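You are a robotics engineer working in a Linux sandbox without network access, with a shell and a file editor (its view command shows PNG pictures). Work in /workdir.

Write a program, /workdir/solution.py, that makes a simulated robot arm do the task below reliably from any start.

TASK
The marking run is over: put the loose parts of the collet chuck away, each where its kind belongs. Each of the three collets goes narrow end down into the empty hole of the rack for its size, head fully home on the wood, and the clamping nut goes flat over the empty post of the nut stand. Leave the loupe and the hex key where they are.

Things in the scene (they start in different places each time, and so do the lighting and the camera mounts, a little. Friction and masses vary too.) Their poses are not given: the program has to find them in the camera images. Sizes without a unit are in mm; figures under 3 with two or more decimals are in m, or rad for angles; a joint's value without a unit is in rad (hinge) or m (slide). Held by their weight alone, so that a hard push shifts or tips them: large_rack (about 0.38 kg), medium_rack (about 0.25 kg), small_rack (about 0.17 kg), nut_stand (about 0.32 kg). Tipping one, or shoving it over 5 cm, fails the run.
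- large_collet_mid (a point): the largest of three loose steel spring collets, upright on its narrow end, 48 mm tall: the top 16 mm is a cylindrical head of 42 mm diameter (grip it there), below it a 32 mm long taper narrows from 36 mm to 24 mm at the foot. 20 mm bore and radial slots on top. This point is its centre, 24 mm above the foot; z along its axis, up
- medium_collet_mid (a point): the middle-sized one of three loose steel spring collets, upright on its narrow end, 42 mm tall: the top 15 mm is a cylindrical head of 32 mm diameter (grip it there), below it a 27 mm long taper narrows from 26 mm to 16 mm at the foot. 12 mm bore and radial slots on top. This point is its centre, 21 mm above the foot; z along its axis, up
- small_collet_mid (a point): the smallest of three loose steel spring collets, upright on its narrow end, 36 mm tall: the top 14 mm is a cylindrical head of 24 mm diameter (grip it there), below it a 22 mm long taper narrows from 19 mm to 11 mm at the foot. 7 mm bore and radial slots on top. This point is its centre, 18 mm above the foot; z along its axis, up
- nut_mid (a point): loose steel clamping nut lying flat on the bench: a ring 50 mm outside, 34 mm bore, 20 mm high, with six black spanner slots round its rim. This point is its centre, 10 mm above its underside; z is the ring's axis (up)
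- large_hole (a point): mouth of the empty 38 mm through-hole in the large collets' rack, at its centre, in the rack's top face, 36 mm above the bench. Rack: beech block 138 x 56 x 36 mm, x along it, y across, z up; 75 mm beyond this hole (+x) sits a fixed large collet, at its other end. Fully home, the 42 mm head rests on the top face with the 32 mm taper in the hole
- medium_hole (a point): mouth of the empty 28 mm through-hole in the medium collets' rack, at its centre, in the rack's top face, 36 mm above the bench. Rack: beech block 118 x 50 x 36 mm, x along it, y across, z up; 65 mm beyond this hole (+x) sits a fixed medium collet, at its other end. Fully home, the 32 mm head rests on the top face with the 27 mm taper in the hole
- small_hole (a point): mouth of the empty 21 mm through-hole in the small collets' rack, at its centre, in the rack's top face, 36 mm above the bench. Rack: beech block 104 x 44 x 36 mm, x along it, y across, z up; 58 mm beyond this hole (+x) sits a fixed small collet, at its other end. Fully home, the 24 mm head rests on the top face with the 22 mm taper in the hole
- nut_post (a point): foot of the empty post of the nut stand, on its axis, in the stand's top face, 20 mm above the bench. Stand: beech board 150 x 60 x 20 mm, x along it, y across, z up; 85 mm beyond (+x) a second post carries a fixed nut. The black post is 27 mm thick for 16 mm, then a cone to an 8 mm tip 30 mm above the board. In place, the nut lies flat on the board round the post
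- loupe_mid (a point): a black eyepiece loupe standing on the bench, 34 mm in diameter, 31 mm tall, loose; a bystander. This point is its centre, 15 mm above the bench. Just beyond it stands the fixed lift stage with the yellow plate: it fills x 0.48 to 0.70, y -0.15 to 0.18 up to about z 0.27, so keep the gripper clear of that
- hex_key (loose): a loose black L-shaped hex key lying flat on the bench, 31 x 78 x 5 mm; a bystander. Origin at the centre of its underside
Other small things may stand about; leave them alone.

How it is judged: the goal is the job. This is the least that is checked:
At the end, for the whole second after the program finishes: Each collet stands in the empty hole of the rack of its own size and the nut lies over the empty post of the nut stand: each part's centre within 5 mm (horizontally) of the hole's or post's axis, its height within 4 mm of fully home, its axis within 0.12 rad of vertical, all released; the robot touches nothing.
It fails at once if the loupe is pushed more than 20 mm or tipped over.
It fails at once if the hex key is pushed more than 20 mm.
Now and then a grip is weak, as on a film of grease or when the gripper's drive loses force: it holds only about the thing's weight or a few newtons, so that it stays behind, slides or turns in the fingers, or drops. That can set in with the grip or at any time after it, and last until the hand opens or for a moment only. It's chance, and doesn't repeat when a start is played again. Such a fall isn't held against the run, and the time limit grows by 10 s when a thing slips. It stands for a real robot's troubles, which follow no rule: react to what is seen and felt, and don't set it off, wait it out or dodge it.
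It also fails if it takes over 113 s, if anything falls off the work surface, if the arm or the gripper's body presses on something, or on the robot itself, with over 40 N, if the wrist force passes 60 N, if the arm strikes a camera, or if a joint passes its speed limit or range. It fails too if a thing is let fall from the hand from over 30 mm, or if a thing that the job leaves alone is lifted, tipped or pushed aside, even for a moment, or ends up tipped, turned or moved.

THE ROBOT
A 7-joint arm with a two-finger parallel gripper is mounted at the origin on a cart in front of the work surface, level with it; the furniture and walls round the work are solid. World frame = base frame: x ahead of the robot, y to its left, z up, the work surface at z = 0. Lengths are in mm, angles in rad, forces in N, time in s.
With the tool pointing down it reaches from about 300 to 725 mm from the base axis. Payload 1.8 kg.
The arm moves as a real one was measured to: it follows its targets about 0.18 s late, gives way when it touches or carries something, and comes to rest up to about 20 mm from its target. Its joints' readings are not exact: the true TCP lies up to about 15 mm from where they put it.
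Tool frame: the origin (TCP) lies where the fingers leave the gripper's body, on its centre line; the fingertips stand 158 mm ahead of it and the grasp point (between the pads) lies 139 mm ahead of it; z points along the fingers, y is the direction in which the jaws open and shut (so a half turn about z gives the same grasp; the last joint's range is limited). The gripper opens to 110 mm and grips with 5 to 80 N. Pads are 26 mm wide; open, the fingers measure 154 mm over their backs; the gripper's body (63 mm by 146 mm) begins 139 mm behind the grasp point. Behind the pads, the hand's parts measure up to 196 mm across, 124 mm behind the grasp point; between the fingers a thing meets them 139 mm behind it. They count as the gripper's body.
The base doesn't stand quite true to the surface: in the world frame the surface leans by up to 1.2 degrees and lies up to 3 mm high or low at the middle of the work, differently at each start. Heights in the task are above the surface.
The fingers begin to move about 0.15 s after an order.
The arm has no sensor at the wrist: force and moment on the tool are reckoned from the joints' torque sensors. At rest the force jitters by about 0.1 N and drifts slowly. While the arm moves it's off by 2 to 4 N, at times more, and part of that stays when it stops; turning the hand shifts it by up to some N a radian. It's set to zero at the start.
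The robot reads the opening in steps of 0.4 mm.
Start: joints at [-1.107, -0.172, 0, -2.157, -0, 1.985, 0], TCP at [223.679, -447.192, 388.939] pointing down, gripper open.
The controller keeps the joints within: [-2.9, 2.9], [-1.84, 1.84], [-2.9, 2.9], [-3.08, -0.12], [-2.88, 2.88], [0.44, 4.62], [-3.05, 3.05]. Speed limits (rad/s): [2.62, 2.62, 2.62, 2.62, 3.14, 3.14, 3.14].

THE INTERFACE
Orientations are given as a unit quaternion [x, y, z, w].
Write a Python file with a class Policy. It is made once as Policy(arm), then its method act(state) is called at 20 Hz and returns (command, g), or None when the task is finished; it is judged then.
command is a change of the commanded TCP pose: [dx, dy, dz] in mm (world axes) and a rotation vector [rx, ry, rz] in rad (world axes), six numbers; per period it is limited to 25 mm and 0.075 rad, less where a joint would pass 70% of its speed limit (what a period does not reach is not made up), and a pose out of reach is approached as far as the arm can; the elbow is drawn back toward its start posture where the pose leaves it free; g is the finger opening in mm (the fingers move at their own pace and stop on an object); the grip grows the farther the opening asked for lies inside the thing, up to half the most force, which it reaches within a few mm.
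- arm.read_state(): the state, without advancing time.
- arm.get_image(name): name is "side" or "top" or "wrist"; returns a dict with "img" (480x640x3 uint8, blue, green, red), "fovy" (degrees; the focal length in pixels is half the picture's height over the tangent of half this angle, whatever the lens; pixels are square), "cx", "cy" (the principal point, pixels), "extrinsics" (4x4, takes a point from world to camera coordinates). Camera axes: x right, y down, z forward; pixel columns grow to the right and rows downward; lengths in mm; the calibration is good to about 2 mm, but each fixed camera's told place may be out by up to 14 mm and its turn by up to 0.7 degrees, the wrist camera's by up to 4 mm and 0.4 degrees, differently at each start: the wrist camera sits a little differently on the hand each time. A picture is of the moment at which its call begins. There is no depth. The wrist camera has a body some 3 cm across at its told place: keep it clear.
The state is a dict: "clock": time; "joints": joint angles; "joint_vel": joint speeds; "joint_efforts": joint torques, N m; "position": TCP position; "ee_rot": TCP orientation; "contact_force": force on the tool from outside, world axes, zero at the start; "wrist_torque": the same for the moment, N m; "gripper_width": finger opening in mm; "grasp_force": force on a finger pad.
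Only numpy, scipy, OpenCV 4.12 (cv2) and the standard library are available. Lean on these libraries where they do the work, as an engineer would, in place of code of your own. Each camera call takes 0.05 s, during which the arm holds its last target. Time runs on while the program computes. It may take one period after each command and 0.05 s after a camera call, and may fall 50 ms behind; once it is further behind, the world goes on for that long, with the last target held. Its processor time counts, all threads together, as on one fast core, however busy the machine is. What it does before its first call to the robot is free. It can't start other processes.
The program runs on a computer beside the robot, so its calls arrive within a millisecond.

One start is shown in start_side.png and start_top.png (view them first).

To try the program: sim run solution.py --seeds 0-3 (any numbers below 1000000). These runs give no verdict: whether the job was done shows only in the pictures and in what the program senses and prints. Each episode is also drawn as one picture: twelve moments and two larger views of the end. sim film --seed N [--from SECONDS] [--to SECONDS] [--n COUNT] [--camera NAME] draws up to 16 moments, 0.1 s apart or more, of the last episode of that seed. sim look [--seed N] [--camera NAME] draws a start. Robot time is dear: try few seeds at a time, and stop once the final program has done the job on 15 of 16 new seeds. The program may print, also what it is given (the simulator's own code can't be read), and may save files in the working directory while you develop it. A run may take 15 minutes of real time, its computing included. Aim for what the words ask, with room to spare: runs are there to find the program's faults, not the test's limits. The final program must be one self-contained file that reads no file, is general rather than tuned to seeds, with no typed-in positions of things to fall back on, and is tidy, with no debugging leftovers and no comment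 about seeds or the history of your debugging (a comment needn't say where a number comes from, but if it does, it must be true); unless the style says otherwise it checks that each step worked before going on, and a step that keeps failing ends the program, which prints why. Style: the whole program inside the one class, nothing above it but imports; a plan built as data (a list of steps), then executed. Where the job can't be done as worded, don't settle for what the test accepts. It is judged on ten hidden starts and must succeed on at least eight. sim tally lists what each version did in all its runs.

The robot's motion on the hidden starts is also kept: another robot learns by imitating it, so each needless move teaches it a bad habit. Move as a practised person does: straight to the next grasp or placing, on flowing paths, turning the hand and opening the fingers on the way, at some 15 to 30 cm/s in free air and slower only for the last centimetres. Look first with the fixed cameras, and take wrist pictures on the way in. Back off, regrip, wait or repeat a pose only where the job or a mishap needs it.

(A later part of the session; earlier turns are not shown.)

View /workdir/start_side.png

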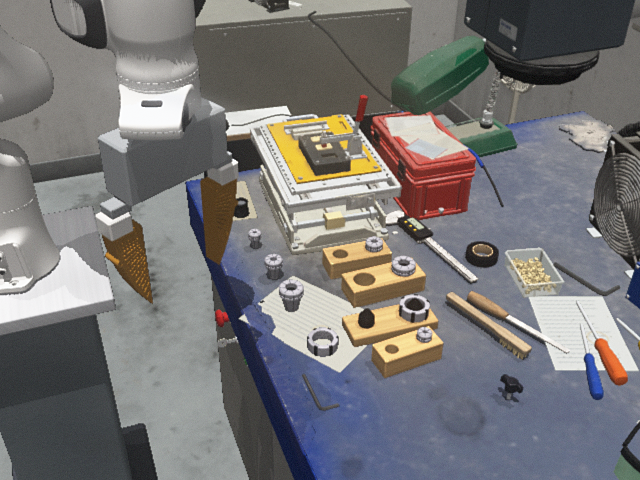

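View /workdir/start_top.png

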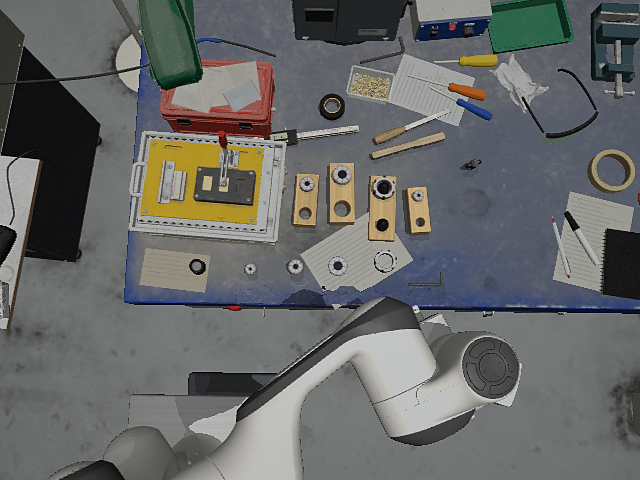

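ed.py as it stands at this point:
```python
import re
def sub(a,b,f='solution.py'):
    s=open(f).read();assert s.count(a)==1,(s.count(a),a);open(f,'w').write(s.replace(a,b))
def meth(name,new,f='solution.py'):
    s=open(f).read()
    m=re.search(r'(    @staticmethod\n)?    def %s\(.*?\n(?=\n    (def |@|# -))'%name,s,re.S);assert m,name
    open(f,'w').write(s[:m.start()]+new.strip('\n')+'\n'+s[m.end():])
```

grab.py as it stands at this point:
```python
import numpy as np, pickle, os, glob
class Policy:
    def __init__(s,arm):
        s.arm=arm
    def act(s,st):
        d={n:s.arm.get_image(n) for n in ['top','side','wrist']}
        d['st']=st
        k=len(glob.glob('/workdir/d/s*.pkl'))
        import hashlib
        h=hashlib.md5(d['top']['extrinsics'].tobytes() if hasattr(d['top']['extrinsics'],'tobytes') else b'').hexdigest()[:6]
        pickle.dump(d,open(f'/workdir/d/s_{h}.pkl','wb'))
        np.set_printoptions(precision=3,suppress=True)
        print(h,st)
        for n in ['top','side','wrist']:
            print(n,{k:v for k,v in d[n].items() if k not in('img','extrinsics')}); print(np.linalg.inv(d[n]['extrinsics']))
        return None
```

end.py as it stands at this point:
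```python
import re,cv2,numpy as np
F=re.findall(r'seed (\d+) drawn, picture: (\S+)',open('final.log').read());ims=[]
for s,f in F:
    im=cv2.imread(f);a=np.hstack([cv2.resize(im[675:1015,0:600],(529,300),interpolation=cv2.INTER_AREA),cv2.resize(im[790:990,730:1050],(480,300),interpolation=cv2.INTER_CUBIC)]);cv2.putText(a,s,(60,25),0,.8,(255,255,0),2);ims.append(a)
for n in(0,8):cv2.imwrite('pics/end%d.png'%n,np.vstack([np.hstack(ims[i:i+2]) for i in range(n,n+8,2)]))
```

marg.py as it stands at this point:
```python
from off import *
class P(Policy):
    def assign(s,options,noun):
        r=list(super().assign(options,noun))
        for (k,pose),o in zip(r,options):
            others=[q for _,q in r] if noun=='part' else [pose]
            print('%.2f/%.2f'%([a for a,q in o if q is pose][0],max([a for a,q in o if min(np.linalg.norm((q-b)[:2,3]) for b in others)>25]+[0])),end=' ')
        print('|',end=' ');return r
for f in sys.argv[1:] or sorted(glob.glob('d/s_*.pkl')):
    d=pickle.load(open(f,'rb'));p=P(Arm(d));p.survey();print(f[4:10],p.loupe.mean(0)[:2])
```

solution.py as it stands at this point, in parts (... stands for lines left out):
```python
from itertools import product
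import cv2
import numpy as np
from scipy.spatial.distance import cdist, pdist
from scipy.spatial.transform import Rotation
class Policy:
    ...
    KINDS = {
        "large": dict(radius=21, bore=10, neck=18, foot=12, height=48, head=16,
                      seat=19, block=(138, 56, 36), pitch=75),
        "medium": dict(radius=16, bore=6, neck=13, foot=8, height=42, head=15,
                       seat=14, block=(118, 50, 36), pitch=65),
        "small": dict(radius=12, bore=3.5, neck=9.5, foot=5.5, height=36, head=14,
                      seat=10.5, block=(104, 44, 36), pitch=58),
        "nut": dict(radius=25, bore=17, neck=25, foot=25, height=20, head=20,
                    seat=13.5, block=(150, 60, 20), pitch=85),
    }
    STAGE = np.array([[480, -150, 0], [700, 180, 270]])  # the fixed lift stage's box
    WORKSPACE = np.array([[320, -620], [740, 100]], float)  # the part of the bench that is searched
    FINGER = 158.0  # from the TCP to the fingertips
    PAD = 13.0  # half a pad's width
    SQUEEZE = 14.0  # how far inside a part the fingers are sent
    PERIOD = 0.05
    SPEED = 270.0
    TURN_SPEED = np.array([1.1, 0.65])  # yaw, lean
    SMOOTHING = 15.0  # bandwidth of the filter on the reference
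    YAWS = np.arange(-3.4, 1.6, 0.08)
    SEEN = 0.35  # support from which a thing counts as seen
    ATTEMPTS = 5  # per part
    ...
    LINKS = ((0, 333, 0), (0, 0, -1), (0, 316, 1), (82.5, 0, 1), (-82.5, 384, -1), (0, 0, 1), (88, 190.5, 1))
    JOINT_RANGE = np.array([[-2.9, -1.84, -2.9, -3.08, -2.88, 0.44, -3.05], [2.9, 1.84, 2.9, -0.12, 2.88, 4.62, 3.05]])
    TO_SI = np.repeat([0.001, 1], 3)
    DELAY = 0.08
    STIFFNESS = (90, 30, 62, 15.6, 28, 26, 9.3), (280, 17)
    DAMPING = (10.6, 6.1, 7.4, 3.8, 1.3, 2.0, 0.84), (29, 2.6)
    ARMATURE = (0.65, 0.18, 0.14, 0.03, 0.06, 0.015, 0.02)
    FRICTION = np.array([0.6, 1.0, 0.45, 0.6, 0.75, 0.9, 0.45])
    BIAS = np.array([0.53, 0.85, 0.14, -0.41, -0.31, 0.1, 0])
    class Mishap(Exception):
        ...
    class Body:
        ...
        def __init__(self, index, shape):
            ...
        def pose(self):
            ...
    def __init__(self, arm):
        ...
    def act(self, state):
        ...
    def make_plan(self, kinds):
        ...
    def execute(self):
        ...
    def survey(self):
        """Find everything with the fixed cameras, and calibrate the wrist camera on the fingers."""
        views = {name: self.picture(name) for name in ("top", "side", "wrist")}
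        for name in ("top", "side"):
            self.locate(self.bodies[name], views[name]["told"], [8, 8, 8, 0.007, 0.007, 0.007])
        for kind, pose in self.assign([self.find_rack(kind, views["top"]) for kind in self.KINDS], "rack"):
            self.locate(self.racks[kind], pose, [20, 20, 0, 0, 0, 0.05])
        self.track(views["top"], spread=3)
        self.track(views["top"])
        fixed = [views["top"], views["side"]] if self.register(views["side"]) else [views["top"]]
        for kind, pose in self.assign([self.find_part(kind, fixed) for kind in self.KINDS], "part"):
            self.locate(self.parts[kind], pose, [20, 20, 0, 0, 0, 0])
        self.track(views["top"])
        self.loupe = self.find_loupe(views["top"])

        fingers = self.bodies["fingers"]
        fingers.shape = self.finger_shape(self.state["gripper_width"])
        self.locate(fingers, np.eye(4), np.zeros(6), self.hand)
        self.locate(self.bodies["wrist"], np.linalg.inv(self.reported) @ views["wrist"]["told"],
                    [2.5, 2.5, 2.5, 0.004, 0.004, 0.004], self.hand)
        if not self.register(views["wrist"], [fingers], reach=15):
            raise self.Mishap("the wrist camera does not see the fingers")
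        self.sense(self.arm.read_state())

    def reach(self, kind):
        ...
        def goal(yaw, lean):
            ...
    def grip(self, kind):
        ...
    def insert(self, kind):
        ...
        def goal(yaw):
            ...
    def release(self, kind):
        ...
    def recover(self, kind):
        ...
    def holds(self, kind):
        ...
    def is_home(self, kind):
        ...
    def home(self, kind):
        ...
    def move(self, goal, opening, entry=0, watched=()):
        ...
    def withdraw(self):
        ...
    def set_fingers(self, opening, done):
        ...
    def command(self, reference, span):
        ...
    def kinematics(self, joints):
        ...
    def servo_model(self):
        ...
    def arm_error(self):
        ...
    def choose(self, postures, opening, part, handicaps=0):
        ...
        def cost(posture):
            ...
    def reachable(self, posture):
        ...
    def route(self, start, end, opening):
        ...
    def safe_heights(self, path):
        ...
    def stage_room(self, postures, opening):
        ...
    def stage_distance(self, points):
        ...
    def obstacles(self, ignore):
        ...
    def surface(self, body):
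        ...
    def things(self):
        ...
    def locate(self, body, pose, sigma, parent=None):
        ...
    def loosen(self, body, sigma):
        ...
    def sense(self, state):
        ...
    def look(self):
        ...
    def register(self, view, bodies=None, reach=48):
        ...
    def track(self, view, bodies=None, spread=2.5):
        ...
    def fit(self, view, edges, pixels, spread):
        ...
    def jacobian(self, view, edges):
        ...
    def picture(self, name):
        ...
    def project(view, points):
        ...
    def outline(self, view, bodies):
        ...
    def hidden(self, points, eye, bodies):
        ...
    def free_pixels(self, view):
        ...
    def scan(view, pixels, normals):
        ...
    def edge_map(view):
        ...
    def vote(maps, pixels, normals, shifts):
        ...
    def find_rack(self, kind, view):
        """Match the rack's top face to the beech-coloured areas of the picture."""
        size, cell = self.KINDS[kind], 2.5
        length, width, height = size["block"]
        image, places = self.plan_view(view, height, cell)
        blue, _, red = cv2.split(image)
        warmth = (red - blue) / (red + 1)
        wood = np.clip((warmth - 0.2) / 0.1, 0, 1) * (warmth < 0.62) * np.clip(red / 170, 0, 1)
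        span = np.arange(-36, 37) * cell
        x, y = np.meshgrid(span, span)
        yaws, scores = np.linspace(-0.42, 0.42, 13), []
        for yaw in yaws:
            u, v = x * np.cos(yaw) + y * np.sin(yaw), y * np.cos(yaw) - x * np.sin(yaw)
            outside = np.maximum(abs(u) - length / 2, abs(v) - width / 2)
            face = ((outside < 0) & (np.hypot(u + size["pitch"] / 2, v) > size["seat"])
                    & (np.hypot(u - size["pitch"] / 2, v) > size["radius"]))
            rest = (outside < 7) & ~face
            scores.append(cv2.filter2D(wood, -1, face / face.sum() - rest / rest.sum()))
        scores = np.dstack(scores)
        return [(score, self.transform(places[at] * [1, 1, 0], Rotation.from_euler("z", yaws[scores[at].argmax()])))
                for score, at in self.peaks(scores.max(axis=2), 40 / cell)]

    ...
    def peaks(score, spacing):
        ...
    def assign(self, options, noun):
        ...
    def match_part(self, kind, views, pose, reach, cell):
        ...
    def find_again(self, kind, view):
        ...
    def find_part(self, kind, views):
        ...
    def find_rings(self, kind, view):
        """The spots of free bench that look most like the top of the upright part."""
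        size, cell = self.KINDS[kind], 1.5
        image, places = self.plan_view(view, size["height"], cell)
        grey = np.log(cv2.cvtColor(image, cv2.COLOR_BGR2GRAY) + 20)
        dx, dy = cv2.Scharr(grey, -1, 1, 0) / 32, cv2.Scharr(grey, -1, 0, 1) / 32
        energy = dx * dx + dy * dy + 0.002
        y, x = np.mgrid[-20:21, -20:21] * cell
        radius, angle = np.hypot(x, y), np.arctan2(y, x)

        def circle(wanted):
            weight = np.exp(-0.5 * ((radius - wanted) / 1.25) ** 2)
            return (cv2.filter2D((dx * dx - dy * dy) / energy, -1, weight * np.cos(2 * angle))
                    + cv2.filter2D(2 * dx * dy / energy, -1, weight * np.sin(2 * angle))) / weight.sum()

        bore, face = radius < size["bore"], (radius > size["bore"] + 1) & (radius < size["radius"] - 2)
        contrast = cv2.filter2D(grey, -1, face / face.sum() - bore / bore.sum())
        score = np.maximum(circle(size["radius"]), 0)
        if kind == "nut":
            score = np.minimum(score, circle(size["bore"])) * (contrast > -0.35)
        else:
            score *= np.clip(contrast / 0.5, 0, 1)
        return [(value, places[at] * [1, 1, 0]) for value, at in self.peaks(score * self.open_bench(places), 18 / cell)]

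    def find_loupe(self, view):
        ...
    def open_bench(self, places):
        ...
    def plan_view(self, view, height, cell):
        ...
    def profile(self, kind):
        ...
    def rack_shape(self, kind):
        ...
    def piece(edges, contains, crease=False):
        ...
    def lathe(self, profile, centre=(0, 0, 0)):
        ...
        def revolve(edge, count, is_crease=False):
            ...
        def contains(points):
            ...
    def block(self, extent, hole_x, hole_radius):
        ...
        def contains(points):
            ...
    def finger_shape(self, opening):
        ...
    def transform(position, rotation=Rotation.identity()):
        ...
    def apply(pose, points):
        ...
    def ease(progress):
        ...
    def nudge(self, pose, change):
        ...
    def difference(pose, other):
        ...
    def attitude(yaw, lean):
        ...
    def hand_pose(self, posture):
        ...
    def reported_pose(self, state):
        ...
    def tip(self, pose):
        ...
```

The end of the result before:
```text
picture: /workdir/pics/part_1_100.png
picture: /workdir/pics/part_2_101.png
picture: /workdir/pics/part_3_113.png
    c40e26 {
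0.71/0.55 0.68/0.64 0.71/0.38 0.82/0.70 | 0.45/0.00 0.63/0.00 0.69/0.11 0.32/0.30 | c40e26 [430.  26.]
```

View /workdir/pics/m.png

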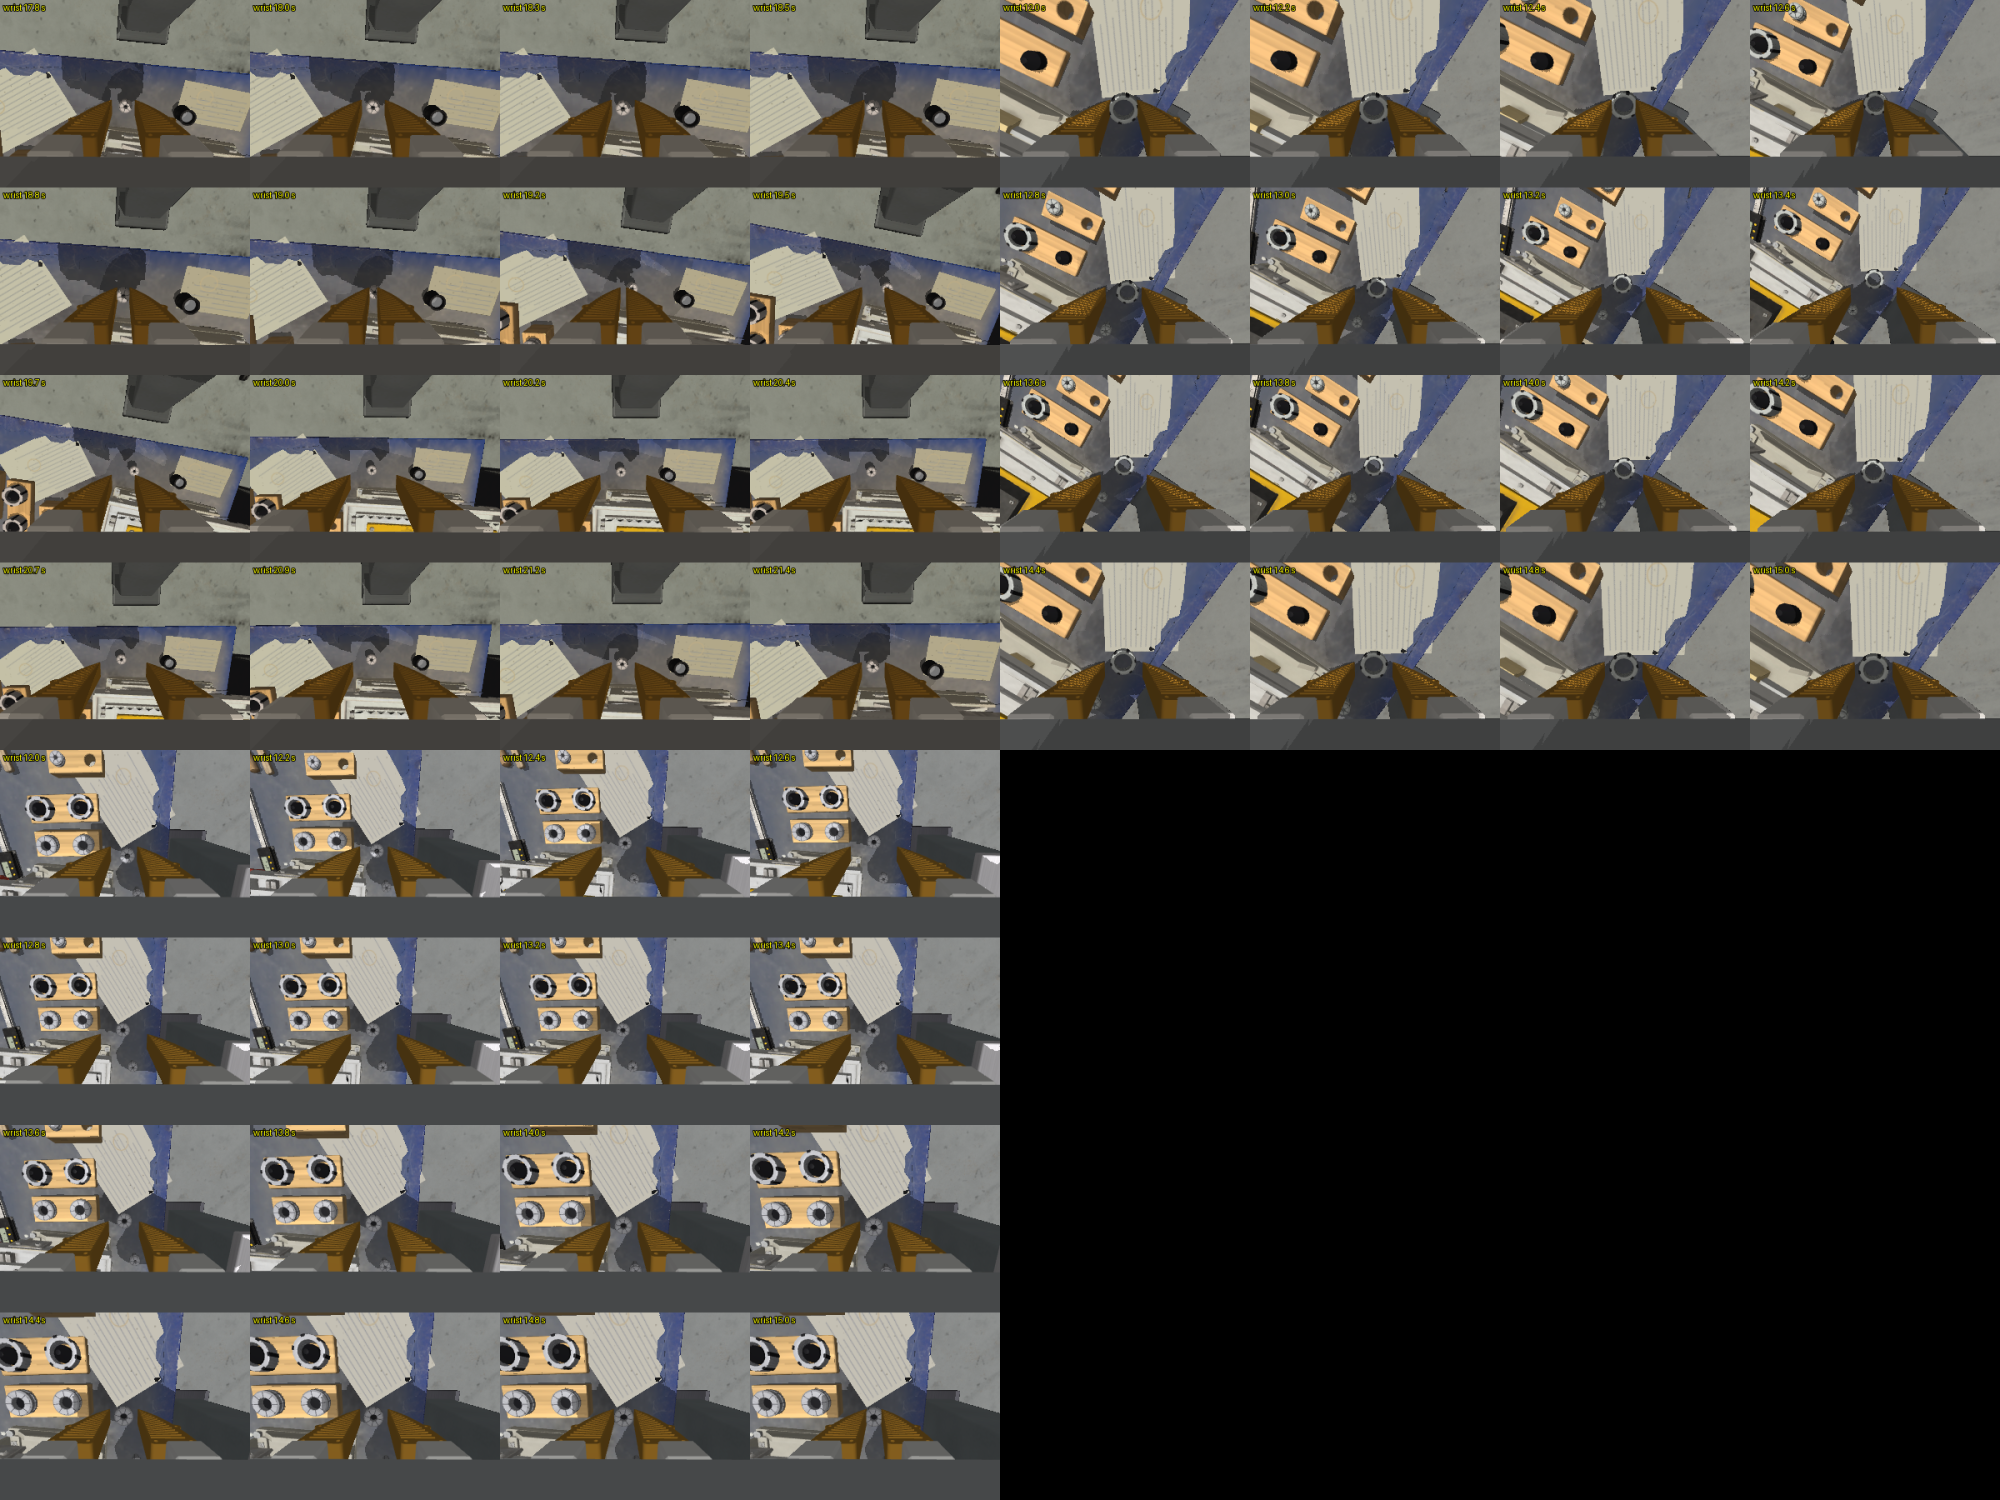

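```bash
cd /workdir; export OPENBLAS_NUM_THREADS=1; cat > e12.py <<'E'
from ed import *
sub('''        self.loupe = self.find_loupe(views["top"])
''','')
sub('''        fixed = [views''','''        self.loupe = self.find_loupe(views["top"])
        fixed = [views''')
sub('''        return [(value, places[at] * [1, 1, 0]) for value, at in self.peaks(score * self.open_bench(places), 18 / cell)]
''','''        score *= self.open_bench(places) & (np.linalg.norm(places - self.loupe.mean(axis=0), axis=2) > 50)
        return [(value, places[at] * [1, 1, 0]) for value, at in self.peaks(score, 18 / cell)]
''')
sub('''        warmth = (red - blue) / (red + 1)
''','''        sample = view["image"][::8, ::8] + 1
        tint = np.median(sample[..., 2] / sample[..., 0])
        warmth = (red - tint * blue) / (red + 1)
''')
sub("beech-coloured areas of the picture","beech-coloured areas of the white-balanced picture")
sub("p.loupe.mean(0)[:2])","p.loupe.mean(0)[:2].astype(int),np.sort([b.pose[1,3] for b in p.parts.values()]).astype(int))",'marg.py')
E
python3 e12.py; sim run grab.py --seeds 300-323 | tail -1; python3 marg.py | sed 's/0\././g'
```

```text
24 run
.81/.56 .81/.58 .81/.43 .80/.70 | .56/.07 .68/.00 .46/.00 .56/.17 | 024674 [440  30] [-389 -289 -176  -97]
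.82/.58 .76/.63 .76/.45 .82/.76 | .49/.14 .45/.13 .67/.00 .47/.18 | 04b83e [424   9] [-381 -286 -210 -107]
.83/.59 .79/.59 .81/.44 .77/.74 | .69/.10 .73/.00 .46/.00 .45/.17 | 14246a [458  54] [-385 -288 -197 -106]
.79/.58 .78/.58 .80/.48 .79/.70 | .76/.14 .44/.11 .66/.10 .33/.15 | 16e5e3 [428  52] [-379 -296 -191  -95]
.75/.54 .73/.57 .77/.44 .75/.71 | .62/.15 .44/.14 .65/.11 .33/.18 | 214877 [436  52] [-369 -277 -179  -97]
.76/.55 .78/.60 .80/.47 .80/.74 | .46/.10 .46/.14 .71/.15 .58/.20 | 23050c [442  36] [-375 -272 -187  -92]
.79/.58 .77/.55 .82/.43 .78/.70 | .71/.12 .57/.09 .46/.13 .46/.21 | 23677c [420   9] [-385 -296 -214 -119]
.79/.54 .78/.60 .80/.42 .81/.75 | .47/.20 .62/.17 .42/.14 .61/.18 | 2c486a [438  46] [-387 -299 -203 -110]
.82/.58 .83/.58 .79/.45 .82/.69 | .62/.07 .45/.00 .37/.00 .60/.16 | 2fdd98 [444  34] [-388 -284 -210 -103]
.80/.58 .80/.59 .81/.46 .83/.68 | .53/.18 .47/.13 .60/.00 .55/.16 | 3538ac [434  46] [-411 -294 -218 -121]
.79/.55 .79/.61 .73/.46 .83/.72 | .44/.13 .74/.16 .41/.16 .55/.17 | 36ffc8 [446  52] [-398 -288 -200 -109]
.80/.56 .79/.60 .77/.46 .80/.76 | .66/.07 .39/.09 .63/.15 .47/.18 | 3aa67f [454  26] [-389 -294 -198 -103]
.81/.58 .81/.57 .83/.45 .79/.71 | .76/.10 .68/.09 .39/.08 .47/.16 | 4394d8 [430  20] [-387 -293 -187  -91]
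.76/.56 .79/.57 .78/.43 .81/.67 | .63/.13 .67/.12 .45/.10 .45/.17 | 44991f [440   0] [-407 -290 -206 -104]
.78/.58 .81/.60 .78/.44 .81/.71 | .47/.09 .66/.09 .68/.08 .49/.15 | 44b4d7 [450  44] [-381 -278 -189  -95]
.75/.53 .76/.60 .73/.40 .78/.72 | .64/.11 .73/.13 .37/.09 .50/.19 | 46d753 [438  42] [-401 -301 -208 -103]
.80/.55 .80/.60 .70/.46 .81/.71 | .46/.13 .68/.13 .65/.10 .41/.18 | 6ca705 [430   5] [-383 -294 -197 -113]
.83/.59 .80/.55 .77/.49 .83/.69 | .71/.08 .78/.08 .35/.11 .43/.14 | 708a00 [448  54] [-395 -314 -207 -122]
.80/.56 .83/.58 .78/.44 .79/.71 | .49/.13 .73/.00 .37/.00 .59/.21 | 752991 [446  68] [-376 -281 -175  -84]
.74/.53 .67/.60 .73/.38 .77/.70 | .66/.12 .65/.11 .32/.15 .38/.15 | 7581da [456  28] [-375 -292 -195 -106]
.76/.56 .77/.59 .80/.42 .80/.69 | .51/.10 .49/.19 .66/.00 .57/.16 | 7c1eff [428  40] [-383 -305 -204 -114]
.79/.56 .74/.58 .80/.43 .80/.70 | .72/.09 .47/.00 .31/.00 .49/.15 | 7d2633 [432  58] [-381 -290 -189 -105]
.80/.57 .79/.58 .81/.43 .84/.72 | .57/.10 .48/.12 .68/.00 .60/.16 | 7f9505 [448  52] [-393 -306 -203 -109]
.78/.57 .80/.58 .78/.47 .79/.75 | .71/.09 .45/.00 .37/.00 .55/.15 | 84a2f0 [436  52] [-392 -282 -195 -100]
.81/.57 .81/.59 .81/.49 .82/.72 | .50/.11 .44/.00 .72/.00 .62/.18 | 86e274 [442  18] [-374 -272 -177  -97]
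.81/.55 .82/.57 .79/.43 .79/.69 | .66/.10 .66/.12 .47/.00 .45/.15 | 91f719 [444  15] [-393 -289 -196  -97]
.80/.55 .81/.57 .76/.47 .79/.67 | .78/.16 .69/.15 .41/.13 .46/.20 | 966c99 [440  20] [-397 -295 -196 -108]
.79/.56 .78/.61 .77/.43 .79/.76 | .50/.09 .66/.13 .58/.14 .47/.20 | 9db802 [424  64] [-368 -269 -183  -90]
.82/.55 .82/.61 .80/.45 .79/.72 | .61/.18 .51/.11 .54/.12 .45/.17 | 9f5544 [426  22] [-400 -289 -215  -95]
.79/.58 .82/.56 .84/.47 .79/.66 | .69/.11 .40/.14 .42/.18 .66/.18 | a76d63 [414  32] [-374 -288 -201  -93]
.82/.57 .78/.63 .77/.44 .82/.76 | .75/.21 .58/.15 .47/.13 .44/.18 | a7ffdc [428  38] [-402 -287 -205 -109]
.84/.54 .81/.57 .80/.43 .78/.70 | .47/.13 .48/.00 .60/.00 .56/.19 | aa2ab4 [452  44] [-401 -306 -206  -97]
.77/.57 .77/.58 .80/.42 .80/.69 | .64/.12 .51/.12 .57/.00 .43/.18 | ad8d65 [468  40] [-408 -316 -212 -109]
.80/.57 .76/.60 .74/.40 .76/.73 | .44/.11 .41/.00 .69/.00 .61/.20 | b0f4e8 [444  38] [-383 -292 -193 -111]
.83/.56 .76/.60 .80/.40 .81/.74 | .45/.13 .75/.13 .72/.18 .44/.18 | b17000 [416  46] [-390 -279 -183  -91]
.80/.53 .76/.60 .73/.40 .77/.75 | .65/.14 .35/.08 .58/.14 .48/.15 | bc656e [444  48] [-390 -298 -203 -100]
.83/.56 .79/.59 .79/.43 .82/.73 | .62/.07 .53/.11 .62/.10 .42/.15 | be4cfc [430  20] [-391 -285 -181  -86]
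.74/.58 .69/.63 .75/.36 .83/.72 | .45/.16 .63/.12 .70/.00 .30/.16 | c40e26 [430  20] [-404 -309 -205 -118]
.78/.58 .84/.57 .80/.48 .78/.69 | .73/.12 .53/.10 .70/.12 .46/.21 | cea625 [448   9] [-393 -282 -193  -85]
.79/.60 .76/.61 .75/.40 .83/.76 | .70/.08 .49/.00 .40/.00 .60/.17 | d19ff6 [432  54] [-382 -296 -195 -102]
.77/.57 .73/.58 .79/.42 .78/.68 | .50/.15 .47/.15 .52/.14 .55/.18 | dc3f11 [440  56] [-377 -290 -207  -95]
.78/.57 .76/.56 .82/.45 .79/.68 | .62/.18 .38/.14 .68/.14 .49/.17 | dc4d74 [418  46] [-389 -291 -201  -96]
.76/.53 .77/.61 .77/.46 .78/.77 | .45/.11 .68/.10 .59/.15 .38/.15 | df3726 [434  34] [-369 -273 -177  -91]
.81/.57 .77/.58 .81/.43 .76/.70 | .56/.09 .49/.00 .59/.00 .50/.18 | f19bf8 [444  40] [-396 -281 -197  -89]
.78/.54 .80/.59 .82/.48 .76/.73 | .74/.13 .62/.16 .39/.20 .38/.17 | f26c62 [410  50] [-388 -278 -190  -92]
```

```bash
cd /workdir; export OPENBLAS_NUM_THREADS=1; python3 - <<'E'
from ed import *
l='        self.loupe = self.find_loupe(views["top"])\n'
sub(l,'');sub('else [views["top"]]\n','else [views["top"]]\n'+l)
E
python3 marg.py > /tmp/o; python3 -c "
import re
r=[[float(x) for x in p.split('/')] for l in open('/tmp/o') for p in l.split('|')[1].split()];print(len(r)//4,min(a for a,b in r),max(b for a,b in r))"
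awk 'length>120' solution.py; sim run solution.py --seeds 111 | grep -v printed; sim run solution.py --seeds 200-215 > final.log; grep -v -E "printed:|drawn" final.log | sed 's/(forces smoothed.*limit)//; s/of it while the program computed/cpu/'; python3 end.py
```

View /workdir/pics/end0.png

View /workdir/pics/end8.png

```text
45 0.3 0.21
seed 111: ran (22.39 s, 0.34 s of it while the program computed)
  peaks (forces smoothed over 0.04 s; joint_speed as a share of its limit): {'wrist_N': 6.55, 'joint_speed': 0.54}
    Put away: large, nut, medium, small.
seed 111 drawn, picture: /workdir/pics/film_106_111.png
1 run
seed 200: ran (23.35 s, 0.7 s cpu)
  peaks : {'wrist_N': 7.34, 'joint_speed': 0.49}
    Put away: large, nut, small, medium.
seed 201: ran (22.29 s, 0.59 s cpu)
  peaks : {'wrist_N': 4.21, 'joint_speed': 0.51}
    Put away: small, nut, medium, large.
seed 202: ran (23.62 s, 0.62 s cpu)
  peaks : {'wrist_N': 6.16, 'joint_speed': 0.49}
    Put away: large, medium, nut, small.
seed 203: ran (26.87 s, 1.22 s cpu)
  peaks : {'wrist_N': 4.98, 'joint_speed': 0.47}
    Trying again (large): the part slipped out of the fingers.
    Put away: small, large, medium, nut.
seed 204: ran (22.41 s, 0.56 s cpu)
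  peaks : {'wrist_N': 5.59, 'joint_speed': 0.47}
    Put away: medium, large, nut, small.
seed 205: ran (22.12 s, 0.57 s cpu)
  peaks : {'wrist_N': 4.83, 'joint_speed': 0.48}
    Put away: medium, small, nut, large.
seed 206: ran (23.13 s, 0.48 s cpu)
  peaks : {'wrist_N': 6.71, 'joint_speed': 0.52}
    Put away: large, medium, small, nut.
seed 207: ran (23.82 s, 0.53 s cpu)
  peaks : {'wrist_N': 5.54, 'joint_speed': 0.5}
    Put away: large, medium, nut, small.
seed 208: ran (22.57 s, 0.72 s cpu)
  peaks : {'wrist_N': 7.48, 'joint_speed': 0.44}
    Put away: large, small, nut, medium.
seed 209: ran (26.28 s, 1.08 s cpu)
  peaks : {'wrist_N': 4.73, 'joint_speed': 0.53}
    Trying again (large): the part slipped out of the fingers.
    Put away: nut, large, medium, small.
seed 210: ran (22.81 s, 0.46 s cpu)
  peaks : {'wrist_N': 3.8, 'joint_speed': 0.44}
    Put away: small, large, nut, medium.
seed 211: ran (22.24 s, 0.39 s cpu)
  peaks : {'wrist_N': 6.94, 'joint_speed': 0.47}
    Put away: nut, medium, small, large.
seed 212: ran (22.77 s, 0.47 s cpu)
  peaks : {'wrist_N': 4.25, 'joint_speed': 0.47}
    Put away: small, nut, medium, large.
seed 213: ran (23.25 s, 0.4 s cpu)
  peaks : {'wrist_N': 6.89, 'joint_speed': 0.52}
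    Put away: large, medium, small, nut.
seed 214: ran (23.09 s, 0.74 s cpu)
  peaks : {'wrist_N': 6.98, 'joint_speed': 0.46}
    Put away: large, medium, nut, small.
seed 215: ran (23.52 s, 0.72 s cpu)
  peaks : {'wrist_N': 5.26, 'joint_speed': 0.45}
    Put away: medium, small, nut, large.
16 run
```

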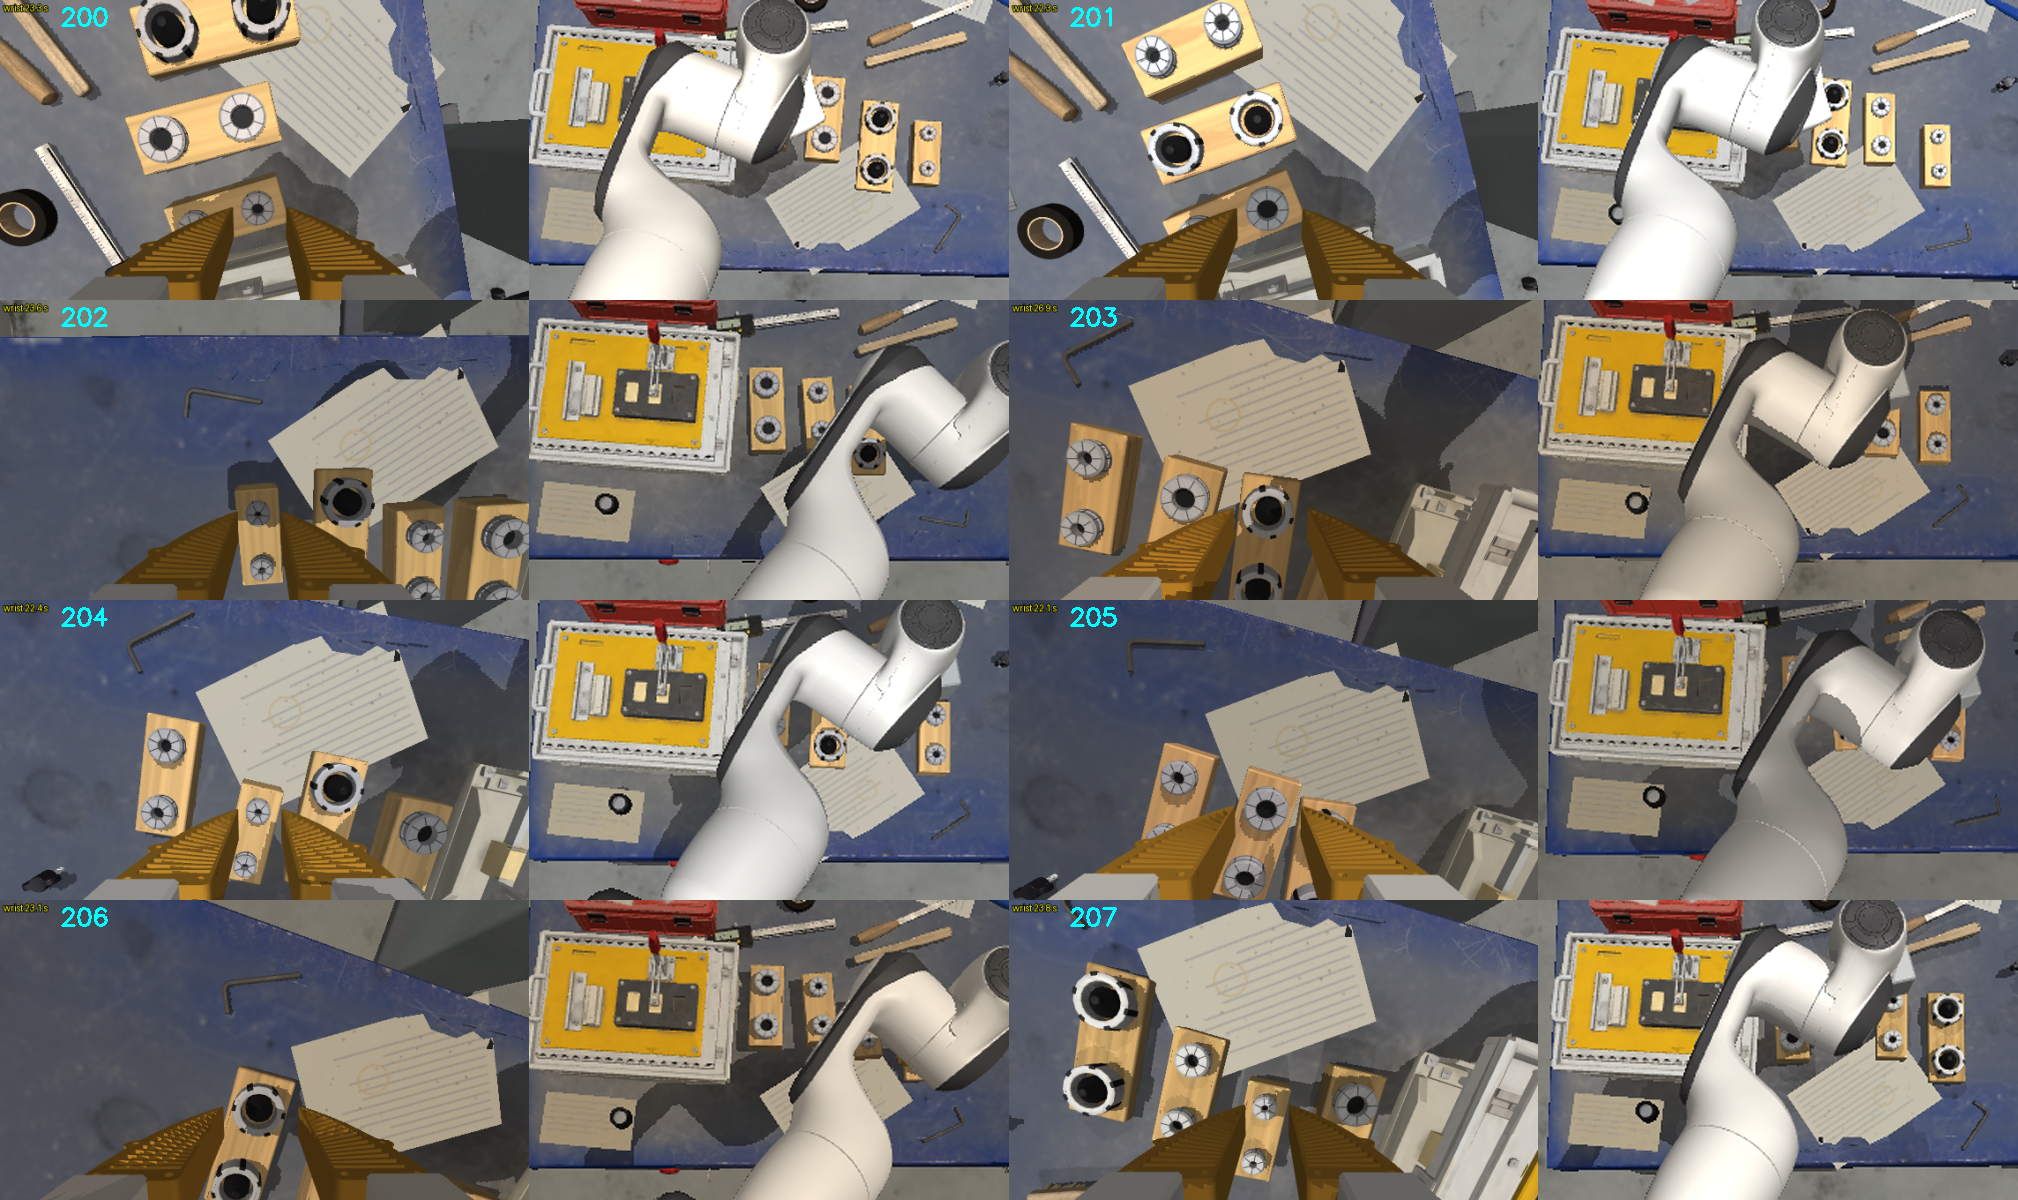

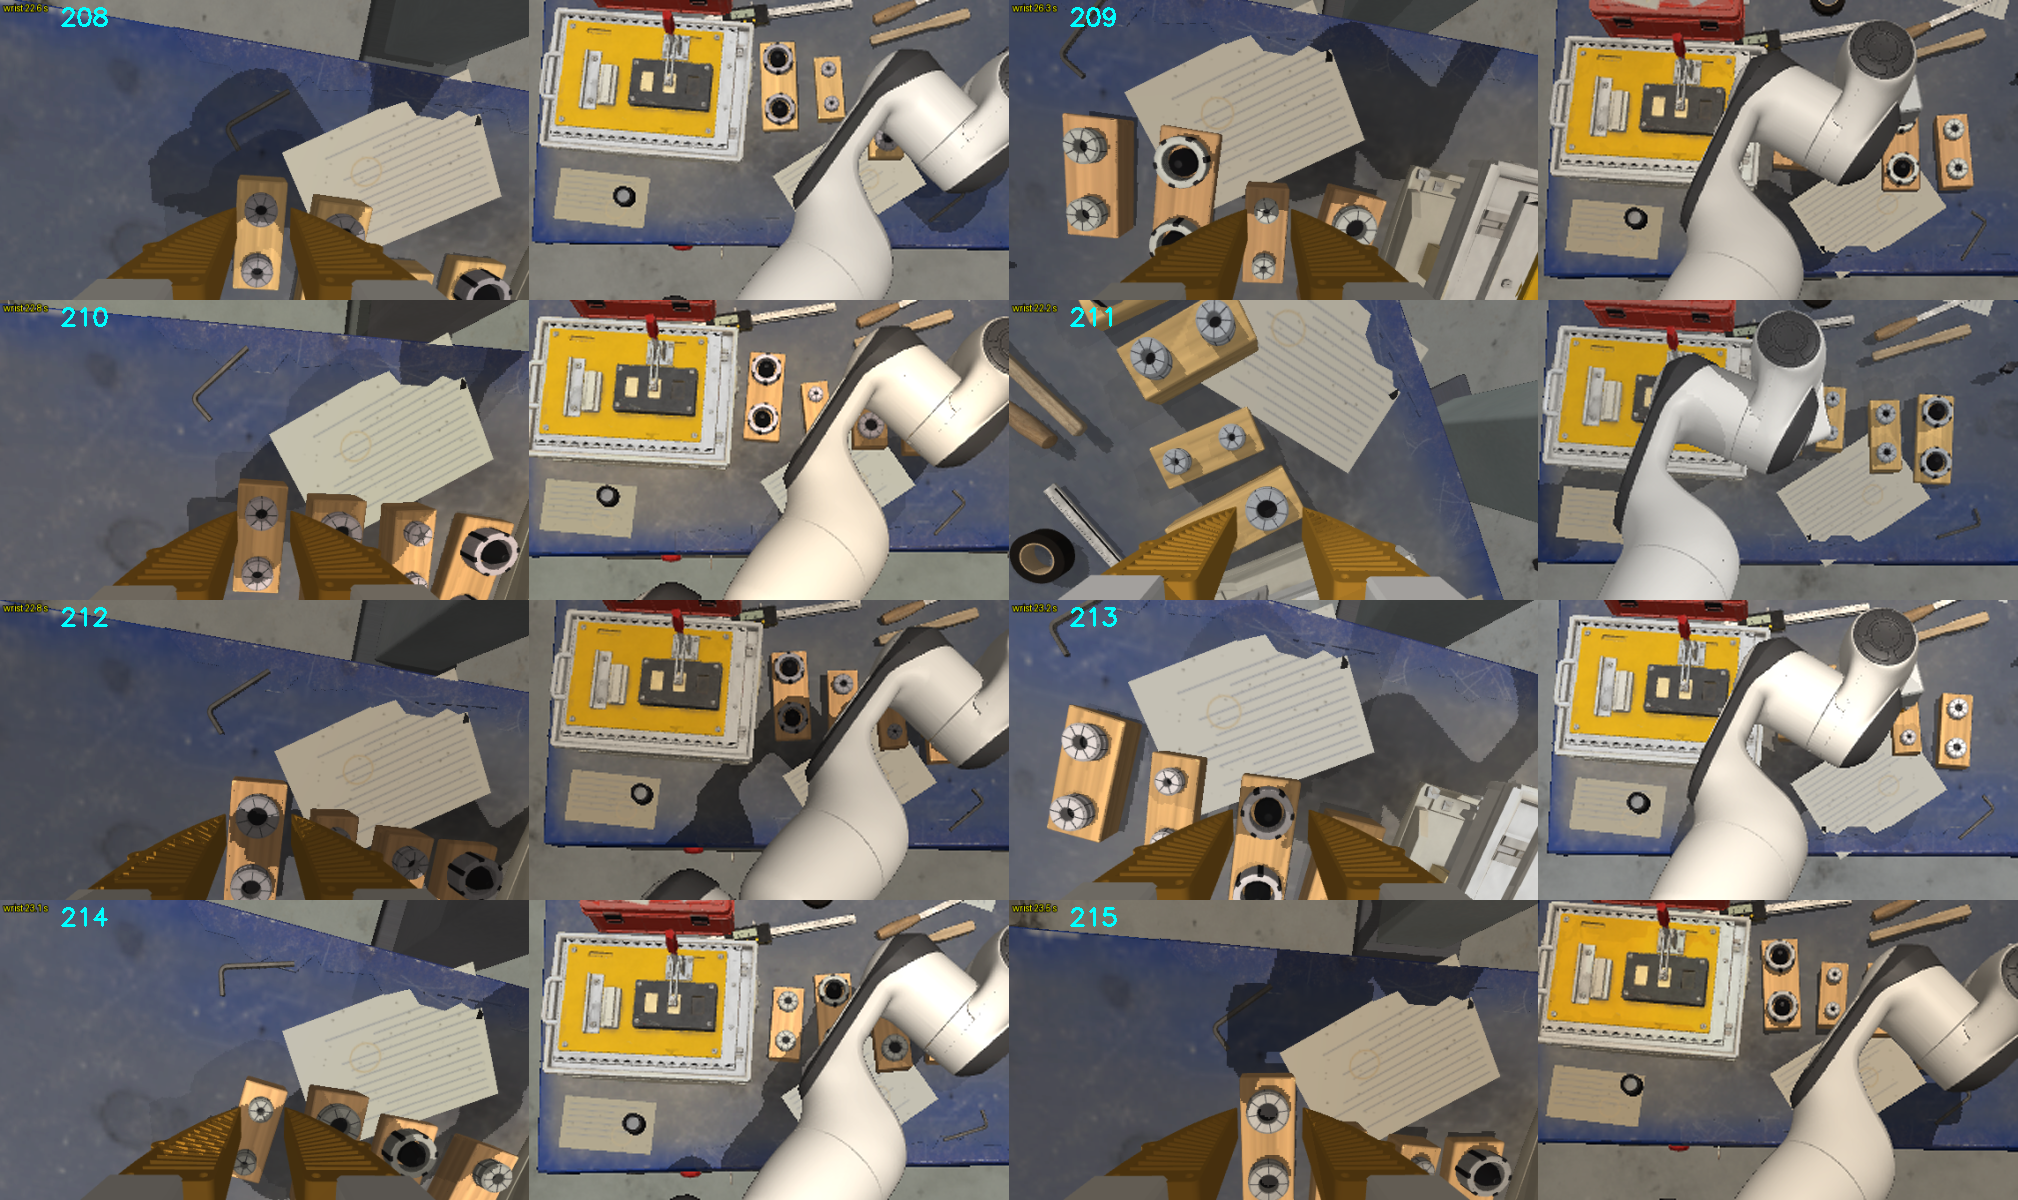

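```bash
cd /workdir; sim film --seed 203 --from 7 --to 10 --n 16 --camera wrist; sim film --seed 209 --from 7 --to 10 --n 16 --camera wrist; python3 -c "
import cv2,glob,numpy as np
cv2.imwrite('pics/m.png',np.hstack([cv2.resize(cv2.imread(glob.glob('pics/part_*_%d.png'%s)[-1]),(1000,750),interpolation=3) for s in(203,209)]))"
grep -n -i -E "seed|debug|open\(|pickle|self\.G\b|self\.options|print\(" solution.py; grep -n -E "^[^ ]" solution.py; sim tally | tail -6 | cut -c1-220
```

View /workdir/pics/m.png

```text
picture: /workdir/pics/part_4_203.png
picture: /workdir/pics/part_5_209.png
123:            print(f"Not starting: {mishap}.")
135:                print(f"{'Trying again' if retry else 'Giving up'} ({kind}): {mishap}.")
138:        print(f"Put away: {', '.join(self.stowed) or 'nothing'}.")
1:from itertools import product
3:import cv2
4:import numpy as np
5:from scipy.spatial.distance import cdist, pdist
6:from scipy.spatial.transform import Rotation
9:class Policy:
version 10, dev.py: 3 runs, on seeds 13-15; peak wrist force 0 N, highest fall 0 mm, largest shift of a thing to be left alone 0 mm
version 11, dev.py: 3 runs, on seeds 13-15; peak wrist force 5 N, highest fall 0 mm, largest shift of a thing to be left alone 0 mm
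version 12, devdrop.py: 5 runs, on seeds 12-15,19; peak wrist force 9 N, highest fall 46 mm, largest shift of a thing to be left alone 0 mm
version 13, exp.py: 2 runs, on seeds 13-14; peak wrist force 13 N, highest fall 0 mm, largest shift of a thing to be left alone 0 mm
version 14, solution.py: 16 runs, on seeds 100-115; peak wrist force 7 N, highest fall 1 mm, largest shift of a thing to be left alone 0 mm
version 15, solution.py as it stands: 17 runs, on seeds 111,200-215; peak wrist force 8 N, highest fall 2 mm, largest shift of a thing to be left alone 0 mm
```

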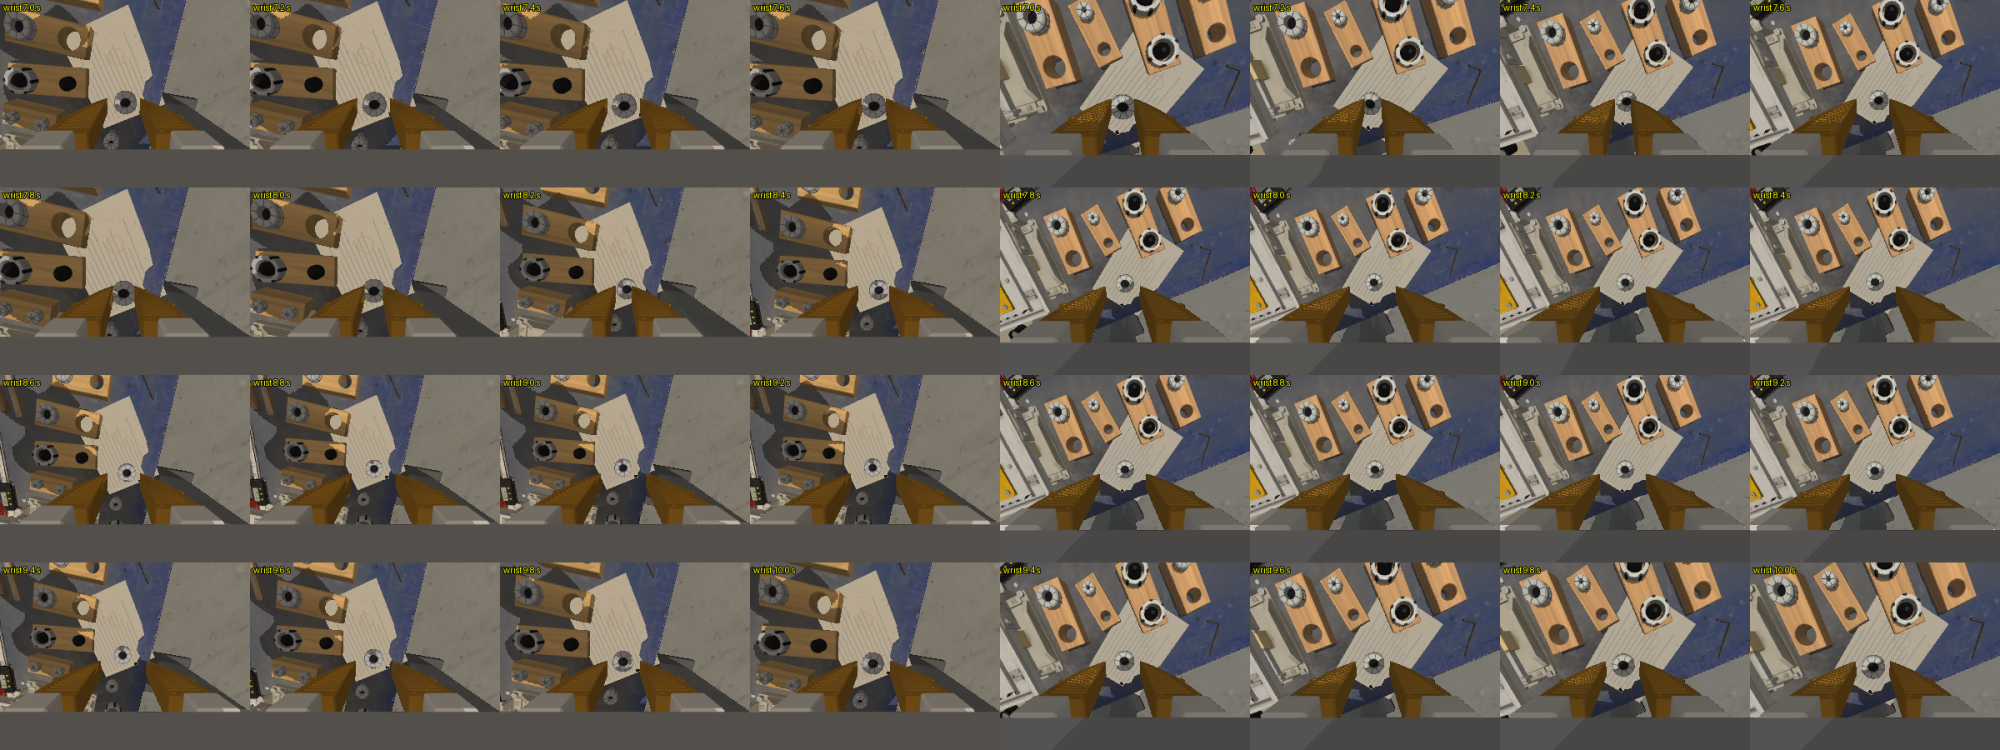

